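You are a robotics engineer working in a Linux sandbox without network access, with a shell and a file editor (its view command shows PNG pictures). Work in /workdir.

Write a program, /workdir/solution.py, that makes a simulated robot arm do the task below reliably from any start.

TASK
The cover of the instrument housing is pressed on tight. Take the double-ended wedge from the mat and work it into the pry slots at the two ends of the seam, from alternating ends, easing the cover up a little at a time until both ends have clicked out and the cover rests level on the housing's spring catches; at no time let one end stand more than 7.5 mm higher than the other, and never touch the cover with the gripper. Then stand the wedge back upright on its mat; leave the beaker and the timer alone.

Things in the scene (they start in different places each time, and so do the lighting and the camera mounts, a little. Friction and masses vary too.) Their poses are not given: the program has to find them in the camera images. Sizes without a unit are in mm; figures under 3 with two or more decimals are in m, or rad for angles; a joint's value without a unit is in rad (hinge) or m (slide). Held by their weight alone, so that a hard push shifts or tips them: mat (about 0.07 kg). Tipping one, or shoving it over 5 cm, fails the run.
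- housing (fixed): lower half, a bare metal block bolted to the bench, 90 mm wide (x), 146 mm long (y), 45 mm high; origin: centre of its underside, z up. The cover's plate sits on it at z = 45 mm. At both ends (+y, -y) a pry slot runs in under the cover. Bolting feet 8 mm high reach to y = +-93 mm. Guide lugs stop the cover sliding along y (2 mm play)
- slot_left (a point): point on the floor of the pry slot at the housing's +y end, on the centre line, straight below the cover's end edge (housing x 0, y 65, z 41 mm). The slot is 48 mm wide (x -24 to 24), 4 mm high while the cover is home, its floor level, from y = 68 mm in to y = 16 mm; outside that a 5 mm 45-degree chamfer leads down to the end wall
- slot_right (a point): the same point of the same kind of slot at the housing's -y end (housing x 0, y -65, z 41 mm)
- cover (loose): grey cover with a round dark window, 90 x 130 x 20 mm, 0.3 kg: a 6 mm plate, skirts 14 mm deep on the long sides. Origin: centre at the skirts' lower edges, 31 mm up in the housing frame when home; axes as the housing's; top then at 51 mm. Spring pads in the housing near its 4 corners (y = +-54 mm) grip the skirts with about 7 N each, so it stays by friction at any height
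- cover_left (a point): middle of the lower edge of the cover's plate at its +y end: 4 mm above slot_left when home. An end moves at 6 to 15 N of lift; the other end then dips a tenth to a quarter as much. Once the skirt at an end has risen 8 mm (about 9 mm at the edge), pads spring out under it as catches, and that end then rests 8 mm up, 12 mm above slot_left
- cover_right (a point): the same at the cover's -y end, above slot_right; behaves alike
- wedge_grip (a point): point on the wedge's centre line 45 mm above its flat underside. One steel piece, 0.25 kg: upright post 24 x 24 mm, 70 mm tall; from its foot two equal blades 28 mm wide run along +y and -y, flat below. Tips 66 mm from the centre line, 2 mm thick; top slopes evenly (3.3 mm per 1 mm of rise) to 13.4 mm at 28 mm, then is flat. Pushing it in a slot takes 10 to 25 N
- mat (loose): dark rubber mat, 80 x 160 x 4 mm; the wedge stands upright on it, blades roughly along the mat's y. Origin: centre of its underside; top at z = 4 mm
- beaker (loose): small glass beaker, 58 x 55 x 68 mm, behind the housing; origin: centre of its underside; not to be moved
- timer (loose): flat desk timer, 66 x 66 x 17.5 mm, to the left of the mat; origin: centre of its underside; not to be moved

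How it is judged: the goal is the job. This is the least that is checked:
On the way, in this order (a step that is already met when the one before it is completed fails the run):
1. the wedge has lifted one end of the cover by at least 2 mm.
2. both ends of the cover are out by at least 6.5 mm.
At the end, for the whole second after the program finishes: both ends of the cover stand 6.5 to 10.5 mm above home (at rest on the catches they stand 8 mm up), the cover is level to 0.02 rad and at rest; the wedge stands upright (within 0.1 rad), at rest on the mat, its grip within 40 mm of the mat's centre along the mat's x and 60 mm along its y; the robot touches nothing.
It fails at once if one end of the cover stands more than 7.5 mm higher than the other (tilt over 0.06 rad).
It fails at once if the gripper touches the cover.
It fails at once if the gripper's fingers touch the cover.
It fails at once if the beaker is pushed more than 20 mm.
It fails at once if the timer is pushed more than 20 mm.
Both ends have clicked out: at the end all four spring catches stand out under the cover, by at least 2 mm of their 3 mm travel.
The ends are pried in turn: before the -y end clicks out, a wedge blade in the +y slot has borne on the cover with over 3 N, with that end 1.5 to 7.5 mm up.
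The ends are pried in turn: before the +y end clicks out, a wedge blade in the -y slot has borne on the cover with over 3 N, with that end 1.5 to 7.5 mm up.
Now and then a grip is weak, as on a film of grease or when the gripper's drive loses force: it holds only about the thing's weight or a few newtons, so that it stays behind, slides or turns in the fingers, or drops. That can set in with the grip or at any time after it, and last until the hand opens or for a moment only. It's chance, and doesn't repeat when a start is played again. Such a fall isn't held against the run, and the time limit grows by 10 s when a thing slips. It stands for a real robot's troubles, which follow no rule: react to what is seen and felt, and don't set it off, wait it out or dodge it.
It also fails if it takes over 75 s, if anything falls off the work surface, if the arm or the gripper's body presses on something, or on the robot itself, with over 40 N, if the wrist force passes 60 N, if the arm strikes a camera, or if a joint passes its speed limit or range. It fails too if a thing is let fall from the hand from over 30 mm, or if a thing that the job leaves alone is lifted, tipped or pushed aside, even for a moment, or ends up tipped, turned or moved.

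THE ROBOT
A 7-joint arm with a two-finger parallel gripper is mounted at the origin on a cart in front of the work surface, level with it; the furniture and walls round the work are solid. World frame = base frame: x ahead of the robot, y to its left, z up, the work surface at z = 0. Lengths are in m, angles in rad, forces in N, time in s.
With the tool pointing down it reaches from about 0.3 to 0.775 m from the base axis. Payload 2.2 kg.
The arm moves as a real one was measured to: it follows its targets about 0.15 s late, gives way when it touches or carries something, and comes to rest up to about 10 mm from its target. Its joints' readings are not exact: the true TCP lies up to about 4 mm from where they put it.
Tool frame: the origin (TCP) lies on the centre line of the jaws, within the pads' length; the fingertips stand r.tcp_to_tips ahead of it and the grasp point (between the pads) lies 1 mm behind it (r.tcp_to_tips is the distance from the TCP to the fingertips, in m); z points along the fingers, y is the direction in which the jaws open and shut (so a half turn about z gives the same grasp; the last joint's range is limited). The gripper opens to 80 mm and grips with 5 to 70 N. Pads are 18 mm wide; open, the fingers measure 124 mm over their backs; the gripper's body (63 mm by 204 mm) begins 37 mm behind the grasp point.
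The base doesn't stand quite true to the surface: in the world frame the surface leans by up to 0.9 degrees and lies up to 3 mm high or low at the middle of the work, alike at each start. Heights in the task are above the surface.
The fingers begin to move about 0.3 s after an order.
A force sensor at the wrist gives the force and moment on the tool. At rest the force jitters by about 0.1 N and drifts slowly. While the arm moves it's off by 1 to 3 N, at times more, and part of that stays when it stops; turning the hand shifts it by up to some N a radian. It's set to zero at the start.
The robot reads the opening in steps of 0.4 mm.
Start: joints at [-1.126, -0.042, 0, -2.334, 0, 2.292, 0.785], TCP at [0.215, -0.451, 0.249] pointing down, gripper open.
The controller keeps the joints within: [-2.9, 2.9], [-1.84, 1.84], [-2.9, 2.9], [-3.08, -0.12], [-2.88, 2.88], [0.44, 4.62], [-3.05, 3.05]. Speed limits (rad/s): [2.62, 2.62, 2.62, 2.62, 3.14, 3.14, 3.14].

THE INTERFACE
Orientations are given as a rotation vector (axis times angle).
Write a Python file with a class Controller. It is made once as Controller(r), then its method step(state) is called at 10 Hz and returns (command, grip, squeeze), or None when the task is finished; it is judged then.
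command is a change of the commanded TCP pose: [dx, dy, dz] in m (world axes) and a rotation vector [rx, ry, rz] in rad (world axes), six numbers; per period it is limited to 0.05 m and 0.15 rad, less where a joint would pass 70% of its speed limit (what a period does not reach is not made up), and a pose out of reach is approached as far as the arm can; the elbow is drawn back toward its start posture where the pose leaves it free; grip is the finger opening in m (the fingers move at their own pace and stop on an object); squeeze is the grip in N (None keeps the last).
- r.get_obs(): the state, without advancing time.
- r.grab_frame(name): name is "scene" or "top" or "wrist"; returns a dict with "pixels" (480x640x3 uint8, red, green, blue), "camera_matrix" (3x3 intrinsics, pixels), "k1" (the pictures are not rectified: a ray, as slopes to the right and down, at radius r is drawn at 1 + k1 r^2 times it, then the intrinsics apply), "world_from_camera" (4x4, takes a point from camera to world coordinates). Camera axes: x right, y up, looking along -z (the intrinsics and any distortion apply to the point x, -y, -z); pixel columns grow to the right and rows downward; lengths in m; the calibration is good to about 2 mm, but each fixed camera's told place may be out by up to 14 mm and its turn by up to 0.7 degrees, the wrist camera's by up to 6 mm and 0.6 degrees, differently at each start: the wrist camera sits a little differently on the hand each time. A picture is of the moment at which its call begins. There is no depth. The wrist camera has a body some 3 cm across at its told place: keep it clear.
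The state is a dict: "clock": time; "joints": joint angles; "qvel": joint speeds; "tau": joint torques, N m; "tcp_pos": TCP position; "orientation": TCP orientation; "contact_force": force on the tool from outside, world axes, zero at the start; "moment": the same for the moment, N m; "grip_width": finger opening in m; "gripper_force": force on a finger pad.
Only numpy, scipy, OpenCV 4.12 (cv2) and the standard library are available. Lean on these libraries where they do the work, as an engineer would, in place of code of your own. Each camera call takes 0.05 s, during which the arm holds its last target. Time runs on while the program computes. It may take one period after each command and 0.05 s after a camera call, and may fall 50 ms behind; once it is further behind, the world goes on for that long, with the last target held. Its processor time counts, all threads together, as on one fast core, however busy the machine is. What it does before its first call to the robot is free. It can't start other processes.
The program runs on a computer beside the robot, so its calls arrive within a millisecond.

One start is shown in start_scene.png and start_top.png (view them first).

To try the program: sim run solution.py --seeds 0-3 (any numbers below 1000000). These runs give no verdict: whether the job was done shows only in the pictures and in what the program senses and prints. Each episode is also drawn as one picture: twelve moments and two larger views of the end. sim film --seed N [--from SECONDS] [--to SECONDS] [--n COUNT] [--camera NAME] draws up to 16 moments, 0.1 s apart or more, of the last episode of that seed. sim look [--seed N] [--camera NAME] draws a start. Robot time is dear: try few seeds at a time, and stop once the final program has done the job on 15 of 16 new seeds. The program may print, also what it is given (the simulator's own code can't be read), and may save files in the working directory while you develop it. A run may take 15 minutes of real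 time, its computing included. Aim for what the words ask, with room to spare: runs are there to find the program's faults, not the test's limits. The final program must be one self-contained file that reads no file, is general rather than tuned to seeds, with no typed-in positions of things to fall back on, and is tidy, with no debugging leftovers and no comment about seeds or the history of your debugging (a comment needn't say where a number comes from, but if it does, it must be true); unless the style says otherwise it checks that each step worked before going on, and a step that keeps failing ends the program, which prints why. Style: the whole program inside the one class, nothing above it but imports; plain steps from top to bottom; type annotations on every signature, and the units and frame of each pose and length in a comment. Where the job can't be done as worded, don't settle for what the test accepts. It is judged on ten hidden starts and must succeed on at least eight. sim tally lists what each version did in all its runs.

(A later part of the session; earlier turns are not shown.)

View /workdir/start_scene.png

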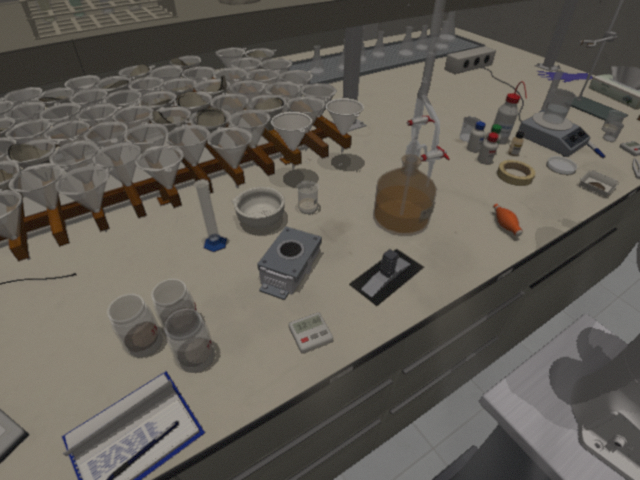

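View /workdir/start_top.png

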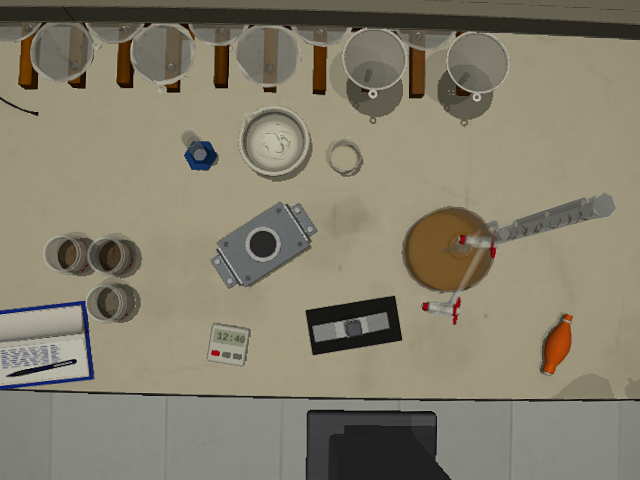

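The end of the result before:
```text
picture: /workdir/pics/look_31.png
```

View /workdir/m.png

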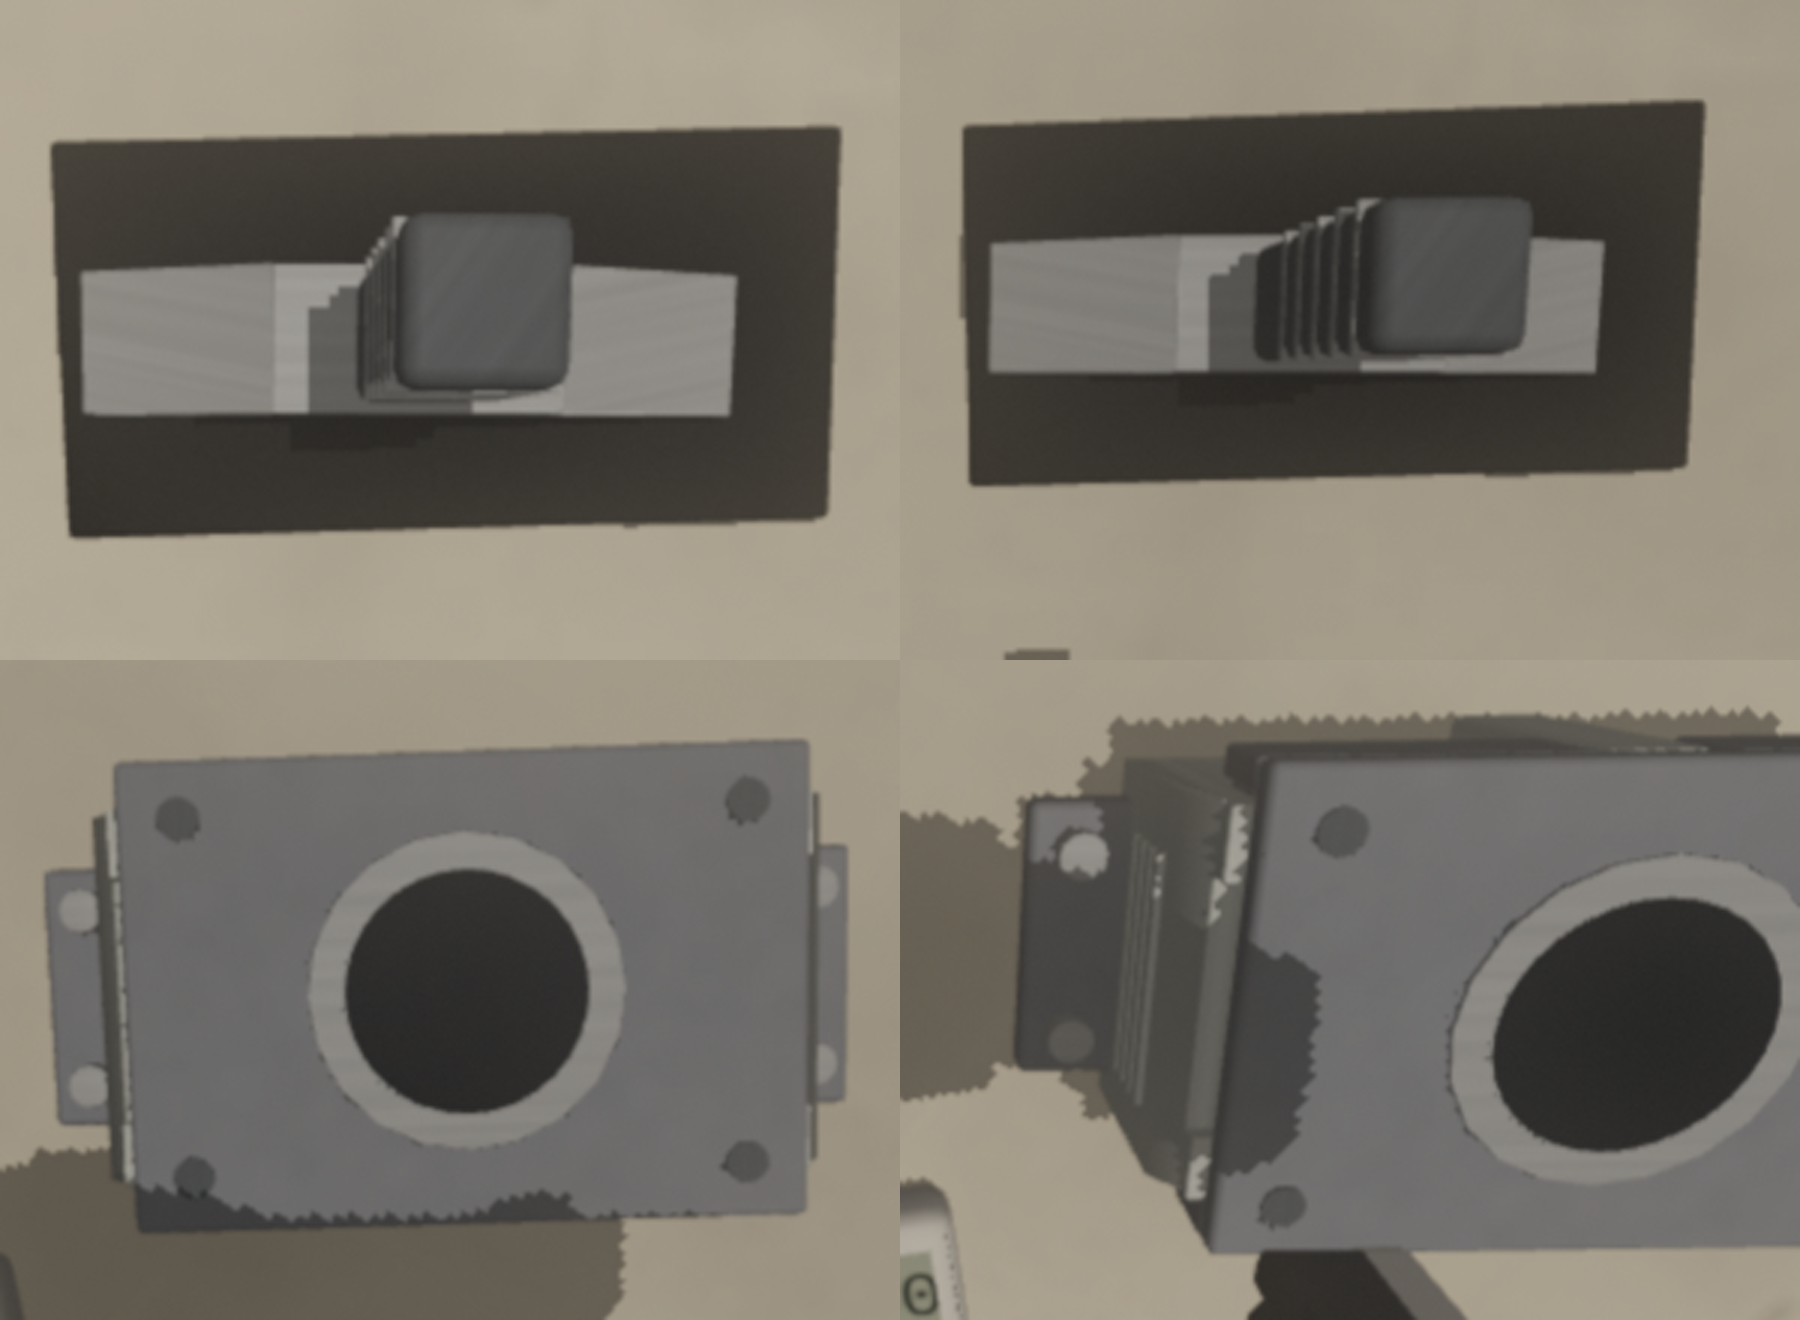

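```bash
cd /workdir; python3 -c "
import cv2,numpy as np
I=[cv2.imread(f'pics/look_{i}.png')[85:385,80:480] for i in range(8,32)]
I.append(I[0]*0)
cv2.imwrite('m.png',np.vstack([np.hstack(I[i:i+5]) for i in range(0,25,5)]))"
```

View /workdir/m.png

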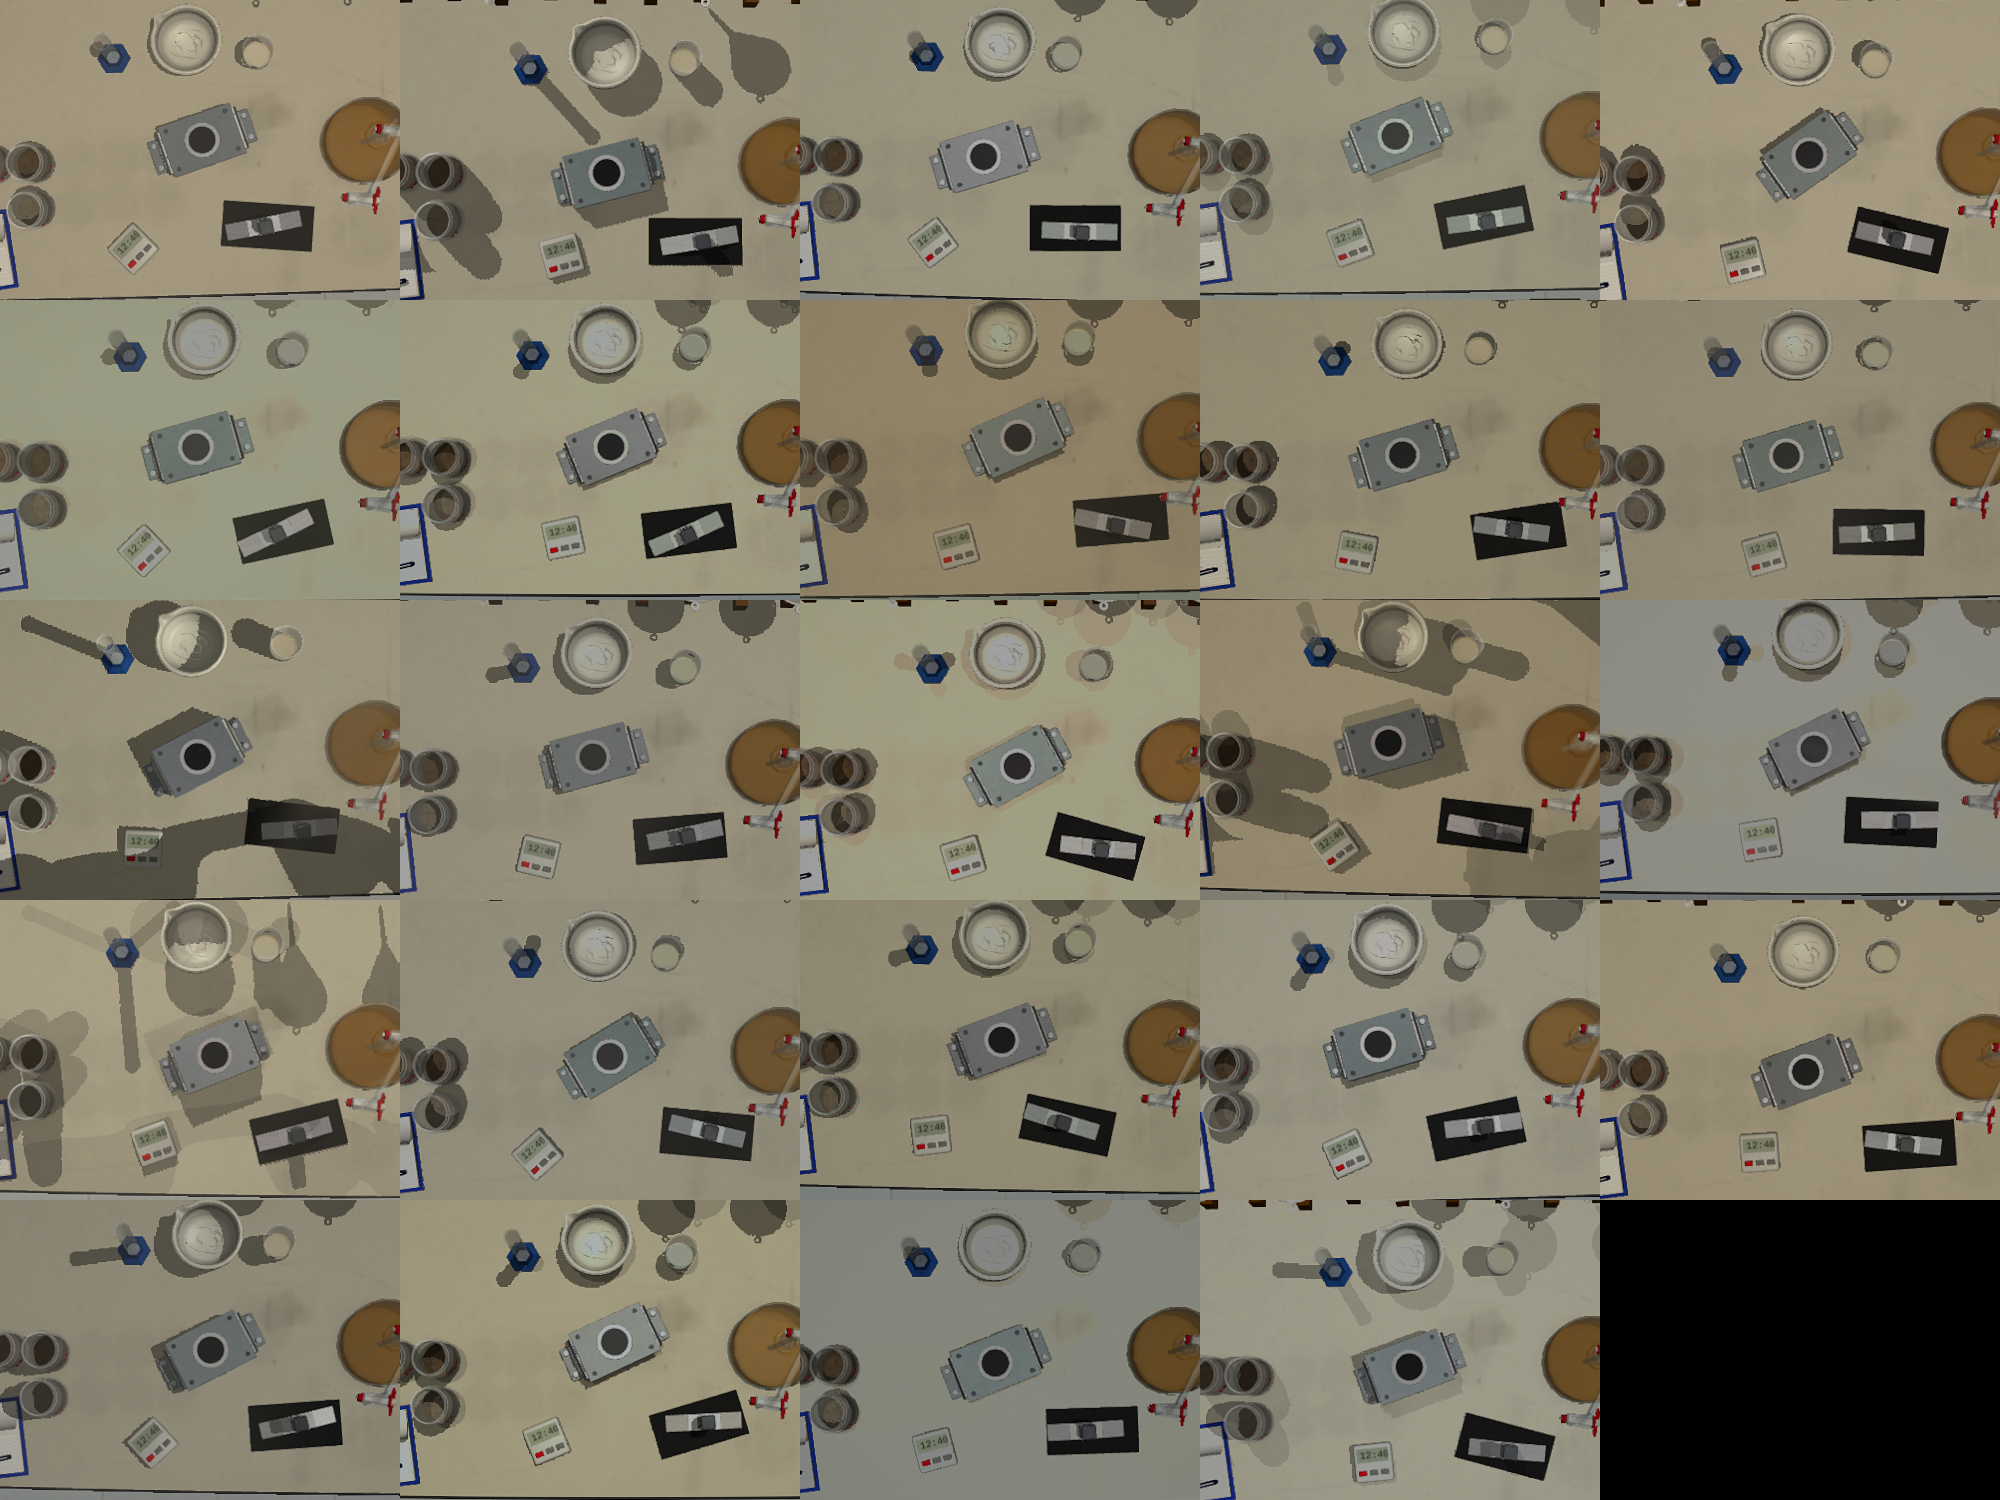

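```bash
cd /workdir; cat > dev/vis.py <<'E'
import cv2, numpy as np
from scipy.optimize import least_squares
from scipy.spatial.transform import Rotation
class V:
    @staticmethod
    def pose(xyz, yaw=0.0, pitch=0.0, roll=0.0):
        T=np.eye(4); T[:3,:3]=Rotation.from_euler('ZYX',[yaw,pitch,roll]).as_matrix(); T[:3,3]=xyz; return T
    @staticmethod
    def twist(d):
        T=np.eye(4); T[:3,:3]=Rotation.from_rotvec(d[3:]).as_matrix(); T[:3,3]=d[:3]; return T
    @staticmethod
    def line(a,b,step=2.5):
        a,b=np.array(a,float),np.array(b,float); L=np.linalg.norm(b-a); n=max(2,int(L/step))
        p=a+(b-a)*((np.arange(n)+.5)/n)[:,None]
        return np.stack([p,p+(b-a)/L*.1],1)/1000
    @staticmethod
    def circle(c,r,n):
        a=np.linspace(0,2*np.pi,n,endpoint=False)[:,None]+[0,.01]
        return (np.stack([r*np.cos(a),r*np.sin(a),0*a],-1)+c)/1000
    def rect(s,x,y,z):
        c=[(x,y,z),(-x,y,z),(-x,-y,z),(x,-y,z)]
        return np.concatenate([s.line(c[i-1],c[i]) for i in range(4)])
    def wedge(s):
        e=[]
        for y in (1,-1):
            e+=[s.line((-13,66*y,2),(13,66*y,2),1.5),s.line((-12,28*y,13.4),(12,28*y,13.4))]
            for x in (14,-14): e+=[s.line((x,65*y,2.3),(x,28*y,13.4),2)]
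        return np.concatenate(e)
    def project(s,f,T,pts):
        M=np.linalg.inv(f['world_from_camera'])@T
        c=pts@M[:3,:3].T+M[:3,3]
        n=c[...,:2]*[1,-1]/-c[...,2:]
        n=n*(1+f['k1']*(n**2).sum(-1,keepdims=True))
        K=f['camera_matrix']; return n*K[[0,1],[0,1]]+K[:2,2]
    def search(s,f,edges,centre,half,yaws,res):
        nx,ny=(np.array(half)/res).astype(int)
        grid=np.stack([*np.meshgrid(np.arange(-nx,nx+1)*res,np.arange(-ny,ny+1)*res)],-1)
        zbar=edges[...,2].mean()
        uv=s.project(f,s.pose(centre),np.dstack([grid,np.full(grid.shape[:2],zbar)])).astype(np.float32)
        im=cv2.remap(cv2.cvtColor(f['pixels'],cv2.COLOR_RGB2GRAY),uv,None,cv2.INTER_LINEAR,borderMode=cv2.BORDER_REPLICATE)
        im=np.log(im.astype(np.float32)+15)
        gx,gy=cv2.Sobel(im,-1,1,0),cv2.Sobel(im,-1,0,1)
        F=cv2.GaussianBlur(np.dstack([gx*gx-gy*gy,2*gx*gy])/(gx*gx+gy*gy+.3**2)[...,None],(0,0),.7)
        k=int(np.linalg.norm(edges[:,0,:2],axis=1).max()/res)+1
        best=(-1,None)
        for yaw in yaws:
            e=edges@s.pose((0,0,0),yaw)[:3,:3].T
            t=e[:,1]-e[:,0]; a=2*np.arctan2(t[:,1],t[:,0])
            c=np.rint(e[:,0,:2]/res).astype(int)+k
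            K=np.zeros((2*k+1,2*k+1,2),np.float32); np.add.at(K,(c[:,1],c[:,0]),-np.c_[np.cos(a),np.sin(a)]/len(a))
            _,v,_,(i,j)=cv2.minMaxLoc(cv2.matchTemplate(F,K,cv2.TM_CCORR))
            if v>best[0]: best=(v,s.pose(np.r_[grid[j+k,i+k],0]+centre,yaw))
        return best[1],best[0]
    def fit(s,f,T0,edges,sigma,reaches=(8,4,2),dbg=None):
        im=cv2.GaussianBlur(f['pixels'].astype(np.float32),(0,0),.7)
        sigma=np.array(sigma); x=np.zeros(6)
        for reach in reaches:
            T=T0@s.twist(x*sigma)
            uv=s.project(f,T,edges); p=uv[:,0]; t=uv[:,1]-p; t/=np.linalg.norm(t,axis=1,keepdims=True); n=t[:,::-1]*[1,-1]
            off=np.arange(-reach-1.5,reach+1.6,.5)
            prof=sum(cv2.remap(im,((p+u*t)[:,None]+off[:,None]*n[:,None]).astype(np.float32),None,cv2.INTER_LINEAR) for u in (-1.5,0,1.5))/3
            g=np.linalg.norm(prof[:,2:]-prof[:,:-2],axis=2)/(prof.mean((1,2))[:,None]+15); off=off[1:-1]
            mid=g[:,1:-1]; peak=(mid>=g[:,:-2])&(mid>g[:,2:])&(mid>.03)
            k=(peak*np.sqrt(mid)*np.exp(-.5*(off[1:-1]/reach)**2)).argmax(1); i=np.arange(len(k))
            inside=(p>5).all(1)&(p<[634,455]).all(1)
            ok=peak[i,k]&inside
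            a,b,c=g[i,k],g[i,k+1],g[i,k+2]
            d=off[k+1]+.25*(a-c)/np.minimum(a-2*b+c,-1e-6)
            J=np.stack([((s.project(f,T0@s.twist((x+1e-3*e)*sigma),edges[:,0])-p)*n).sum(1)*1e3 for e in np.eye(6)],1)
            sc=reach/4
            A=np.vstack([J[ok]/sc,np.eye(6)]); B=np.r_[(d+J@x)[ok]/sc,np.zeros(6)]
            xn=least_squares(lambda v:A@v-B,x,lambda v:A,loss='cauchy',max_nfev=12).x
            r=d-J@(xn-x); x=xn
        good=ok&(abs(r)<1)
        if dbg is not None: dbg.update(p=p,q=p+n*d[:,None],good=good,ok=ok,r=r,n=n)
        return T0@s.twist(x*sigma),good.sum()/max(inside.sum(),1)
E
cat > dev/t1.py <<'E'
from dev.u import *; from dev.vis import V; import time
v=V(); log,fr=pickle.load(open('data/p1.pkl','rb'))
cov=np.concatenate([v.rect(45,65,0),v.circle((0,0,.5),23,60),v.circle((0,0,.5),30,60)])
def draw(im,f,T,e,c=(255,0,0)):
    for p in v.project(f,T,e[:,0]): cv2.circle(im,tuple(np.rint(p).astype(int)),0,c,-1)
out=[]
for i in [1,2,3,4,5,6]+list(range(8,32)):
    f=dict(fr[0],pixels=cv2.imread(f'pics/look_{i}.png')[...,::-1].copy()); t=time.process_time()
    M,a=v.search(f,v.rect(40,80,4),(.55,.15,0),(.32,.45),np.radians(np.arange(-45,46,3)),.003)
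    C,b=v.search(f,cov,(.55,.15,.051),(.32,.45),np.radians(np.arange(-60,61,4)),.003)
    W,c=v.search(f,v.wedge(),M[:3,3]+[0,0,.004],(.11,.11),np.radians(np.arange(-50,51,2)),.0015)
    yw=lambda T:np.degrees(np.arctan2(T[1,0],T[0,0])).round()
    print(i,'%.2f %.2f %.2f'%(a,b,c),M[:2,3],yw(M),C[:2,3],yw(C),W[:2,3],yw(W),'%.2f'%(time.process_time()-t))
    im=f['pixels'].copy(); draw(im,f,M,v.rect(40,80,4)); draw(im,f,C,cov); draw(im,f,W,v.wedge(),(0,255,0)); out.append(im[160:380,190:470])
save('m.png',np.vstack([np.hstack(out[i:i+6]) for i in range(0,30,6)]))
E
python3 -m dev.t1
```

View /workdir/m.png

```text
1 0.83 0.67 0.82 [0.43 0.09] 0.0 [0.562 0.309] 36.0 [0.4285 0.099 ] 0.0 2.09
2 0.81 0.66 0.80 [0.418 0.123] -12.0 [0.547 0.261] 16.0 [0.4195 0.129 ] -6.0 2.31
3 0.82 0.62 0.84 [0.424 0.081] 0.0 [0.541 0.249] 28.0 [0.424  0.0855] 16.0 2.54
4 0.87 0.63 0.83 [0.397 0.123] 0.0 [0.541 0.282] 16.0 [0.3955 0.132 ] -4.0 2.40
5 0.75 0.70 0.78 [0.406 0.153] -9.0 [0.556 0.291] 20.0 [0.406 0.165] 2.0 2.32
6 0.74 0.60 0.72 [0.421 0.099] 9.0 [0.559 0.27 ] 20.0 [0.412 0.114] 20.0 2.19
8 0.78 0.70 0.83 [0.421 0.168] -6.0 [0.568 0.276] 16.0 [0.4225 0.174 ] 10.0 2.13
9 0.84 0.66 0.77 [0.391 0.12 ] 0.0 [0.514 0.27 ] 12.0 [0.3955 0.114 ] 8.0 2.32
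10 0.76 0.64 0.86 [0.418 0.153] -3.0 [0.541 0.306] 16.0 [0.412 0.147] -2.0 2.23
11 0.81 0.65 0.84 [0.436 0.138] 12.0 [0.574 0.288] 20.0 [0.43   0.1365] 8.0 2.14
12 0.83 0.68 0.89 [0.394 0.114] -15.0 [0.541 0.264] 36.0 [0.3985 0.1215] -14.0 2.19
13 0.78 0.68 0.77 [0.412 0.141] 12.0 [0.556 0.285] 16.0 [0.409 0.153] 24.0 2.25
14 0.80 0.69 0.80 [0.412 0.132] 6.0 [0.556 0.261] 20.0 [0.4075 0.1365] 22.0 2.39
15 0.79 0.64 0.76 [0.43  0.075] 3.0 [0.571 0.249] 24.0 [0.4225 0.09  ] -12.0 2.36
16 0.74 0.68 0.76 [0.412 0.081] 6.0 [0.544 0.273] 16.0 [0.4135 0.0915] -8.0 2.55
17 0.80 0.67 0.86 [0.409 0.147] -3.0 [0.541 0.303] 16.0 [0.409  0.1515] 2.0 2.36
18 0.72 0.68 0.71 [0.418 0.126] -9.0 [0.541 0.282] 28.0 [0.415  0.1125] 2.0 2.51
19 0.79 0.63 0.77 [0.4   0.147] 3.0 [0.538 0.291] 12.0 [0.4045 0.138 ] 10.0 2.24
20 0.82 0.62 0.77 [0.385 0.12 ] -18.0 [0.523 0.252] 28.0 [0.3835 0.117 ] -6.0 2.24
21 0.80 0.69 0.76 [0.421 0.138] -9.0 [0.562 0.297] 16.0 [0.415 0.138] -12.0 2.45
22 0.77 0.68 0.66 [0.427 0.126] -3.0 [0.553 0.255] 24.0 [0.43   0.1125] 0.0 2.22
23 0.83 0.54 0.75 [0.409 0.114] 12.0 [0.544 0.255] 20.0 [0.406 0.123] 14.0 2.15
24 0.83 0.66 0.85 [0.406 0.099] -6.0 [0.541 0.261] 28.0 [0.4105 0.1005] -14.0 2.36
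25 0.76 0.68 0.77 [0.421 0.168] -12.0 [0.565 0.276] 20.0 [0.4285 0.1785] -18.0 2.08
26 0.81 0.71 0.80 [0.415 0.153] 12.0 [0.562 0.315] 16.0 [0.421  0.1395] 6.0 2.15
27 0.84 0.74 0.84 [0.385 0.096] 3.0 [0.514 0.27 ] 20.0 [0.391  0.1065] -8.0 2.28
28 0.83 0.69 0.79 [0.421 0.12 ] 3.0 [0.55  0.261] 24.0 [0.4255 0.1155] 12.0 2.32
29 0.81 0.66 0.84 [0.421 0.114] 15.0 [0.565 0.255] 24.0 [0.427 0.105] 2.0 2.61
30 0.84 0.61 0.79 [0.412 0.126] 0.0 [0.529 0.288] 20.0 [0.412 0.138] 2.0 2.64
31 0.82 0.64 0.76 [0.385 0.105] -15.0 [0.523 0.264] 20.0 [0.379  0.1005] -6.0 2.60
```

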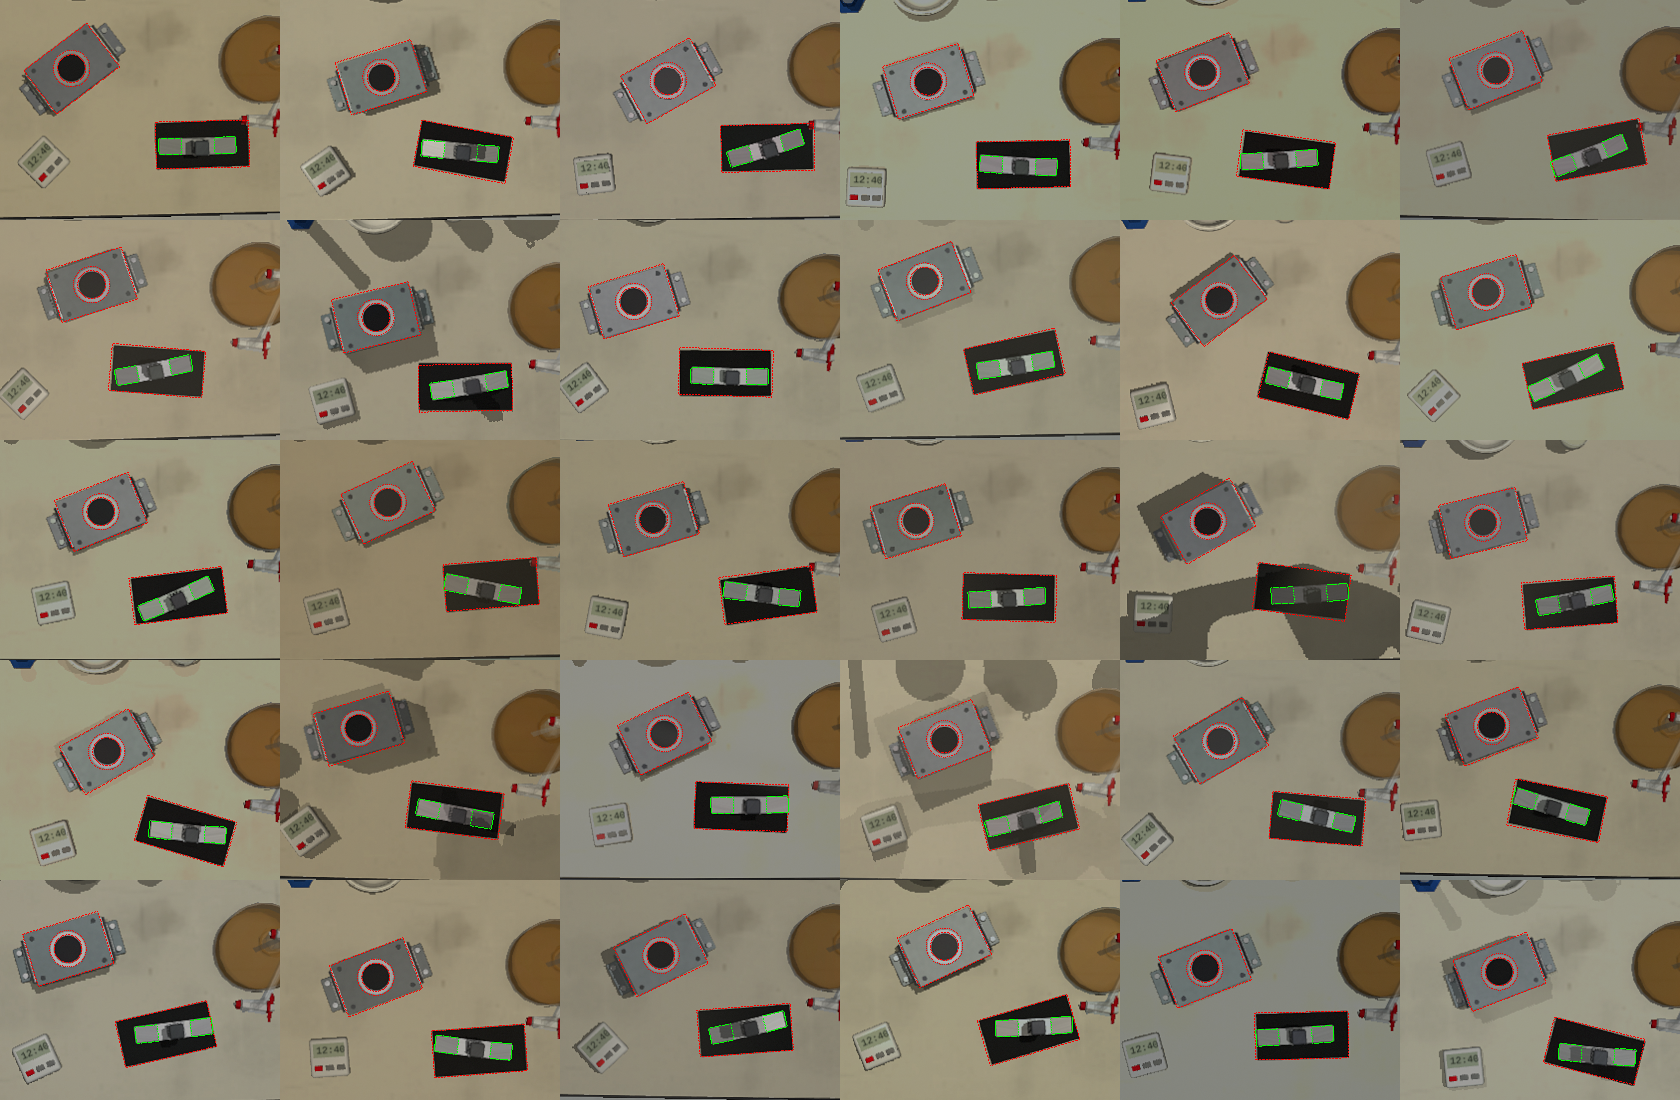

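```bash
cd /workdir; cat > dev/t2.py <<'E'
from dev.u import *; from dev.vis import V; import time
cv2.setNumThreads(1)
v=V(); log,fr=pickle.load(open('data/p1.pkl','rb'))
print(np.abs([l['qvel'] for l in log]).max(0))
parts=dict(xp=v.line((45,-62,-.5),(45,62,-.5)),xm=v.line((-45,-62,-.5),(-45,62,-.5)),yp=v.line((-42,65,-.5),(42,65,-.5)),ym=v.line((-42,-65,-.5),(42,-65,-.5)),win=v.circle((0,0,.5),23,60),ring=v.circle((0,0,.5),30,60))
for a in (1,-1):
  for b in (1,-1): parts[f's{a}{b}']=v.circle((34*a,54*b,.3),4,12)
cov=np.concatenate(list(parts.values()))
eul=lambda T:R.from_matrix(T[:3,:3]).as_euler('ZYX',degrees=True).round(2)
out=[]
def show(f,dbg):
    im=cv2.resize(f['pixels'],None,fx=2,fy=2,interpolation=cv2.INTER_CUBIC)
    for p,g in zip(dbg['p'],dbg['good']): cv2.circle(im,tuple(np.rint(p*2+.5).astype(int)),1,(0,255,0) if g else (255,0,0),-1)
    return im[150:800]
for i in [5,6,7,8,9,11,13]:
    f=fr[i]; t=time.process_time(); dbg={}
    T=v.pose((.562,.309,.051),np.radians(36))
    if i==5: T,b=v.search(f,cov,T[:3,3],(.11,.11),np.radians(np.arange(32,41,2)),.0015); 
    else: T=T5
    t1=time.process_time()
    T,q=v.fit(f,T,cov,[.005]*3+[.02]*3,(10,5,3,2),dbg)
    if i==5: T5=T
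    print(i,T[:3,3]*1e3,eul(T),'%.2f %.3f %.3f'%(q,t1-t,time.process_time()-t1))
    k=0;s=''
    for n,e in parts.items():
        sl=slice(k,k+len(e));k+=len(e); ok=dbg['ok'][sl]
        if ok.sum()>3:
            s+=' %s %.2f'%(n,np.median(dbg['r'][sl][ok]))
    print(s); out.append(show(f,dbg))
for i in [1,4]:
    f=fr[i]; dbg={}
    T,b=v.search(f,v.wedge(),(.4285,.099,.004),(.11,.11),np.radians(np.arange(-4,5,2)),.0015)
    T,q=v.fit(f,T,v.wedge(),[.005]*3+[.02]*3,(10,5,3,2),dbg); print(i,T[:3,3]*1e3,eul(T),q); out.append(show(f,dbg))
    T,q=v.fit(f,v.pose((.43,.09,0))@v.twist(np.r_[T[:3,3]-[.4285,.099,.004],0,0,0]),v.rect(40,80,4),[.005]*3+[.02]*3,(10,5,3,2),dbg); print('mat',T[:3,3]*1e3,eul(T),q)
save('m.png',np.vstack([np.hstack([out[0][:,200:1100],out[1][:,200:1100]]),np.hstack([out[4][:,380:],out[5][:,:900]]),np.hstack([out[7][:,380:],out[8][:,380:]])]))
E
python3 -m dev.t2
```

View /workdir/m.png

```text
[1.7129 0.528  1.3523 0.5155 1.5651 0.7725 1.1612]
5 [570.3075 293.6454  51.4942] [36.36  0.21 -0.01] 0.91 0.089 0.044
 xp -0.20 xm 0.12 yp 0.02 ym 0.09 win -0.09 ring 0.41 s11 0.04 s1-1 -0.19 s-11 0.12 s-1-1 -0.01
6 [570.6017 293.5796  52.9833] [36.47 -0.69 -0.71] 0.83 0.000 0.039
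 xp -0.25 xm -0.10 yp -0.03 ym -0.21 win -0.01 ring 0.54 s11 0.35 s1-1 0.51 s-11 -0.14
7 [570.504  293.9704  53.0904] [36.31 -0.2  -0.34] 0.90 0.000 0.039
 xp -0.25 xm -0.13 yp -0.16 ym -0.11 win -0.18 ring 0.17 s11 0.30 s1-1 0.65 s-11 -0.21 s-1-1 0.28
8 [571.3579 294.4582  53.687 ] [36.35 -0.74 -0.79] 0.94 0.000 0.048
 xp -0.07 xm -0.28 yp 0.47 win 0.01 ring 0.37 s11 -0.27 s-11 -0.51
9 [570.9686 299.2448  59.8929] [37.73 -3.74 -3.12] 0.55 0.000 0.053
 xp -0.28 xm -0.12 yp 0.15 win -0.18 ring 0.80 s11 0.41 s-11 -0.49
11 [569.2971 293.9198  52.3648] [36.39  0.05 -0.91] 0.83 0.000 0.052
 xp -0.19 xm -0.37 yp 0.03 ym -2.43 win -0.27 ring 0.22 s11 0.10 s1-1 -0.14 s-11 -0.72 s-1-1 -0.12
13 [570.0337 293.5825  53.1914] [36.5  -0.04 -1.12] 0.77 0.000 0.044
 xp -0.18 xm -0.18 yp 0.02 ym -0.24 win 0.16 ring 0.65 s11 0.43 s1-1 0.14 s-11 -0.16 s-1-1 0.16
1 [435.9816  84.3179   7.3846] [ 0.04 -0.51  0.68] 0.9921875
mat [438.3616  75.9206   0.3662] [ 1.44  0.17 -0.93] 1.0
4 [436.4056  85.0426   7.8138] [ 0.03 -0.43  0.23] 0.859375
mat [438.7221  76.001    0.6743] [ 1.47  0.2  -0.97] 0.96875
```

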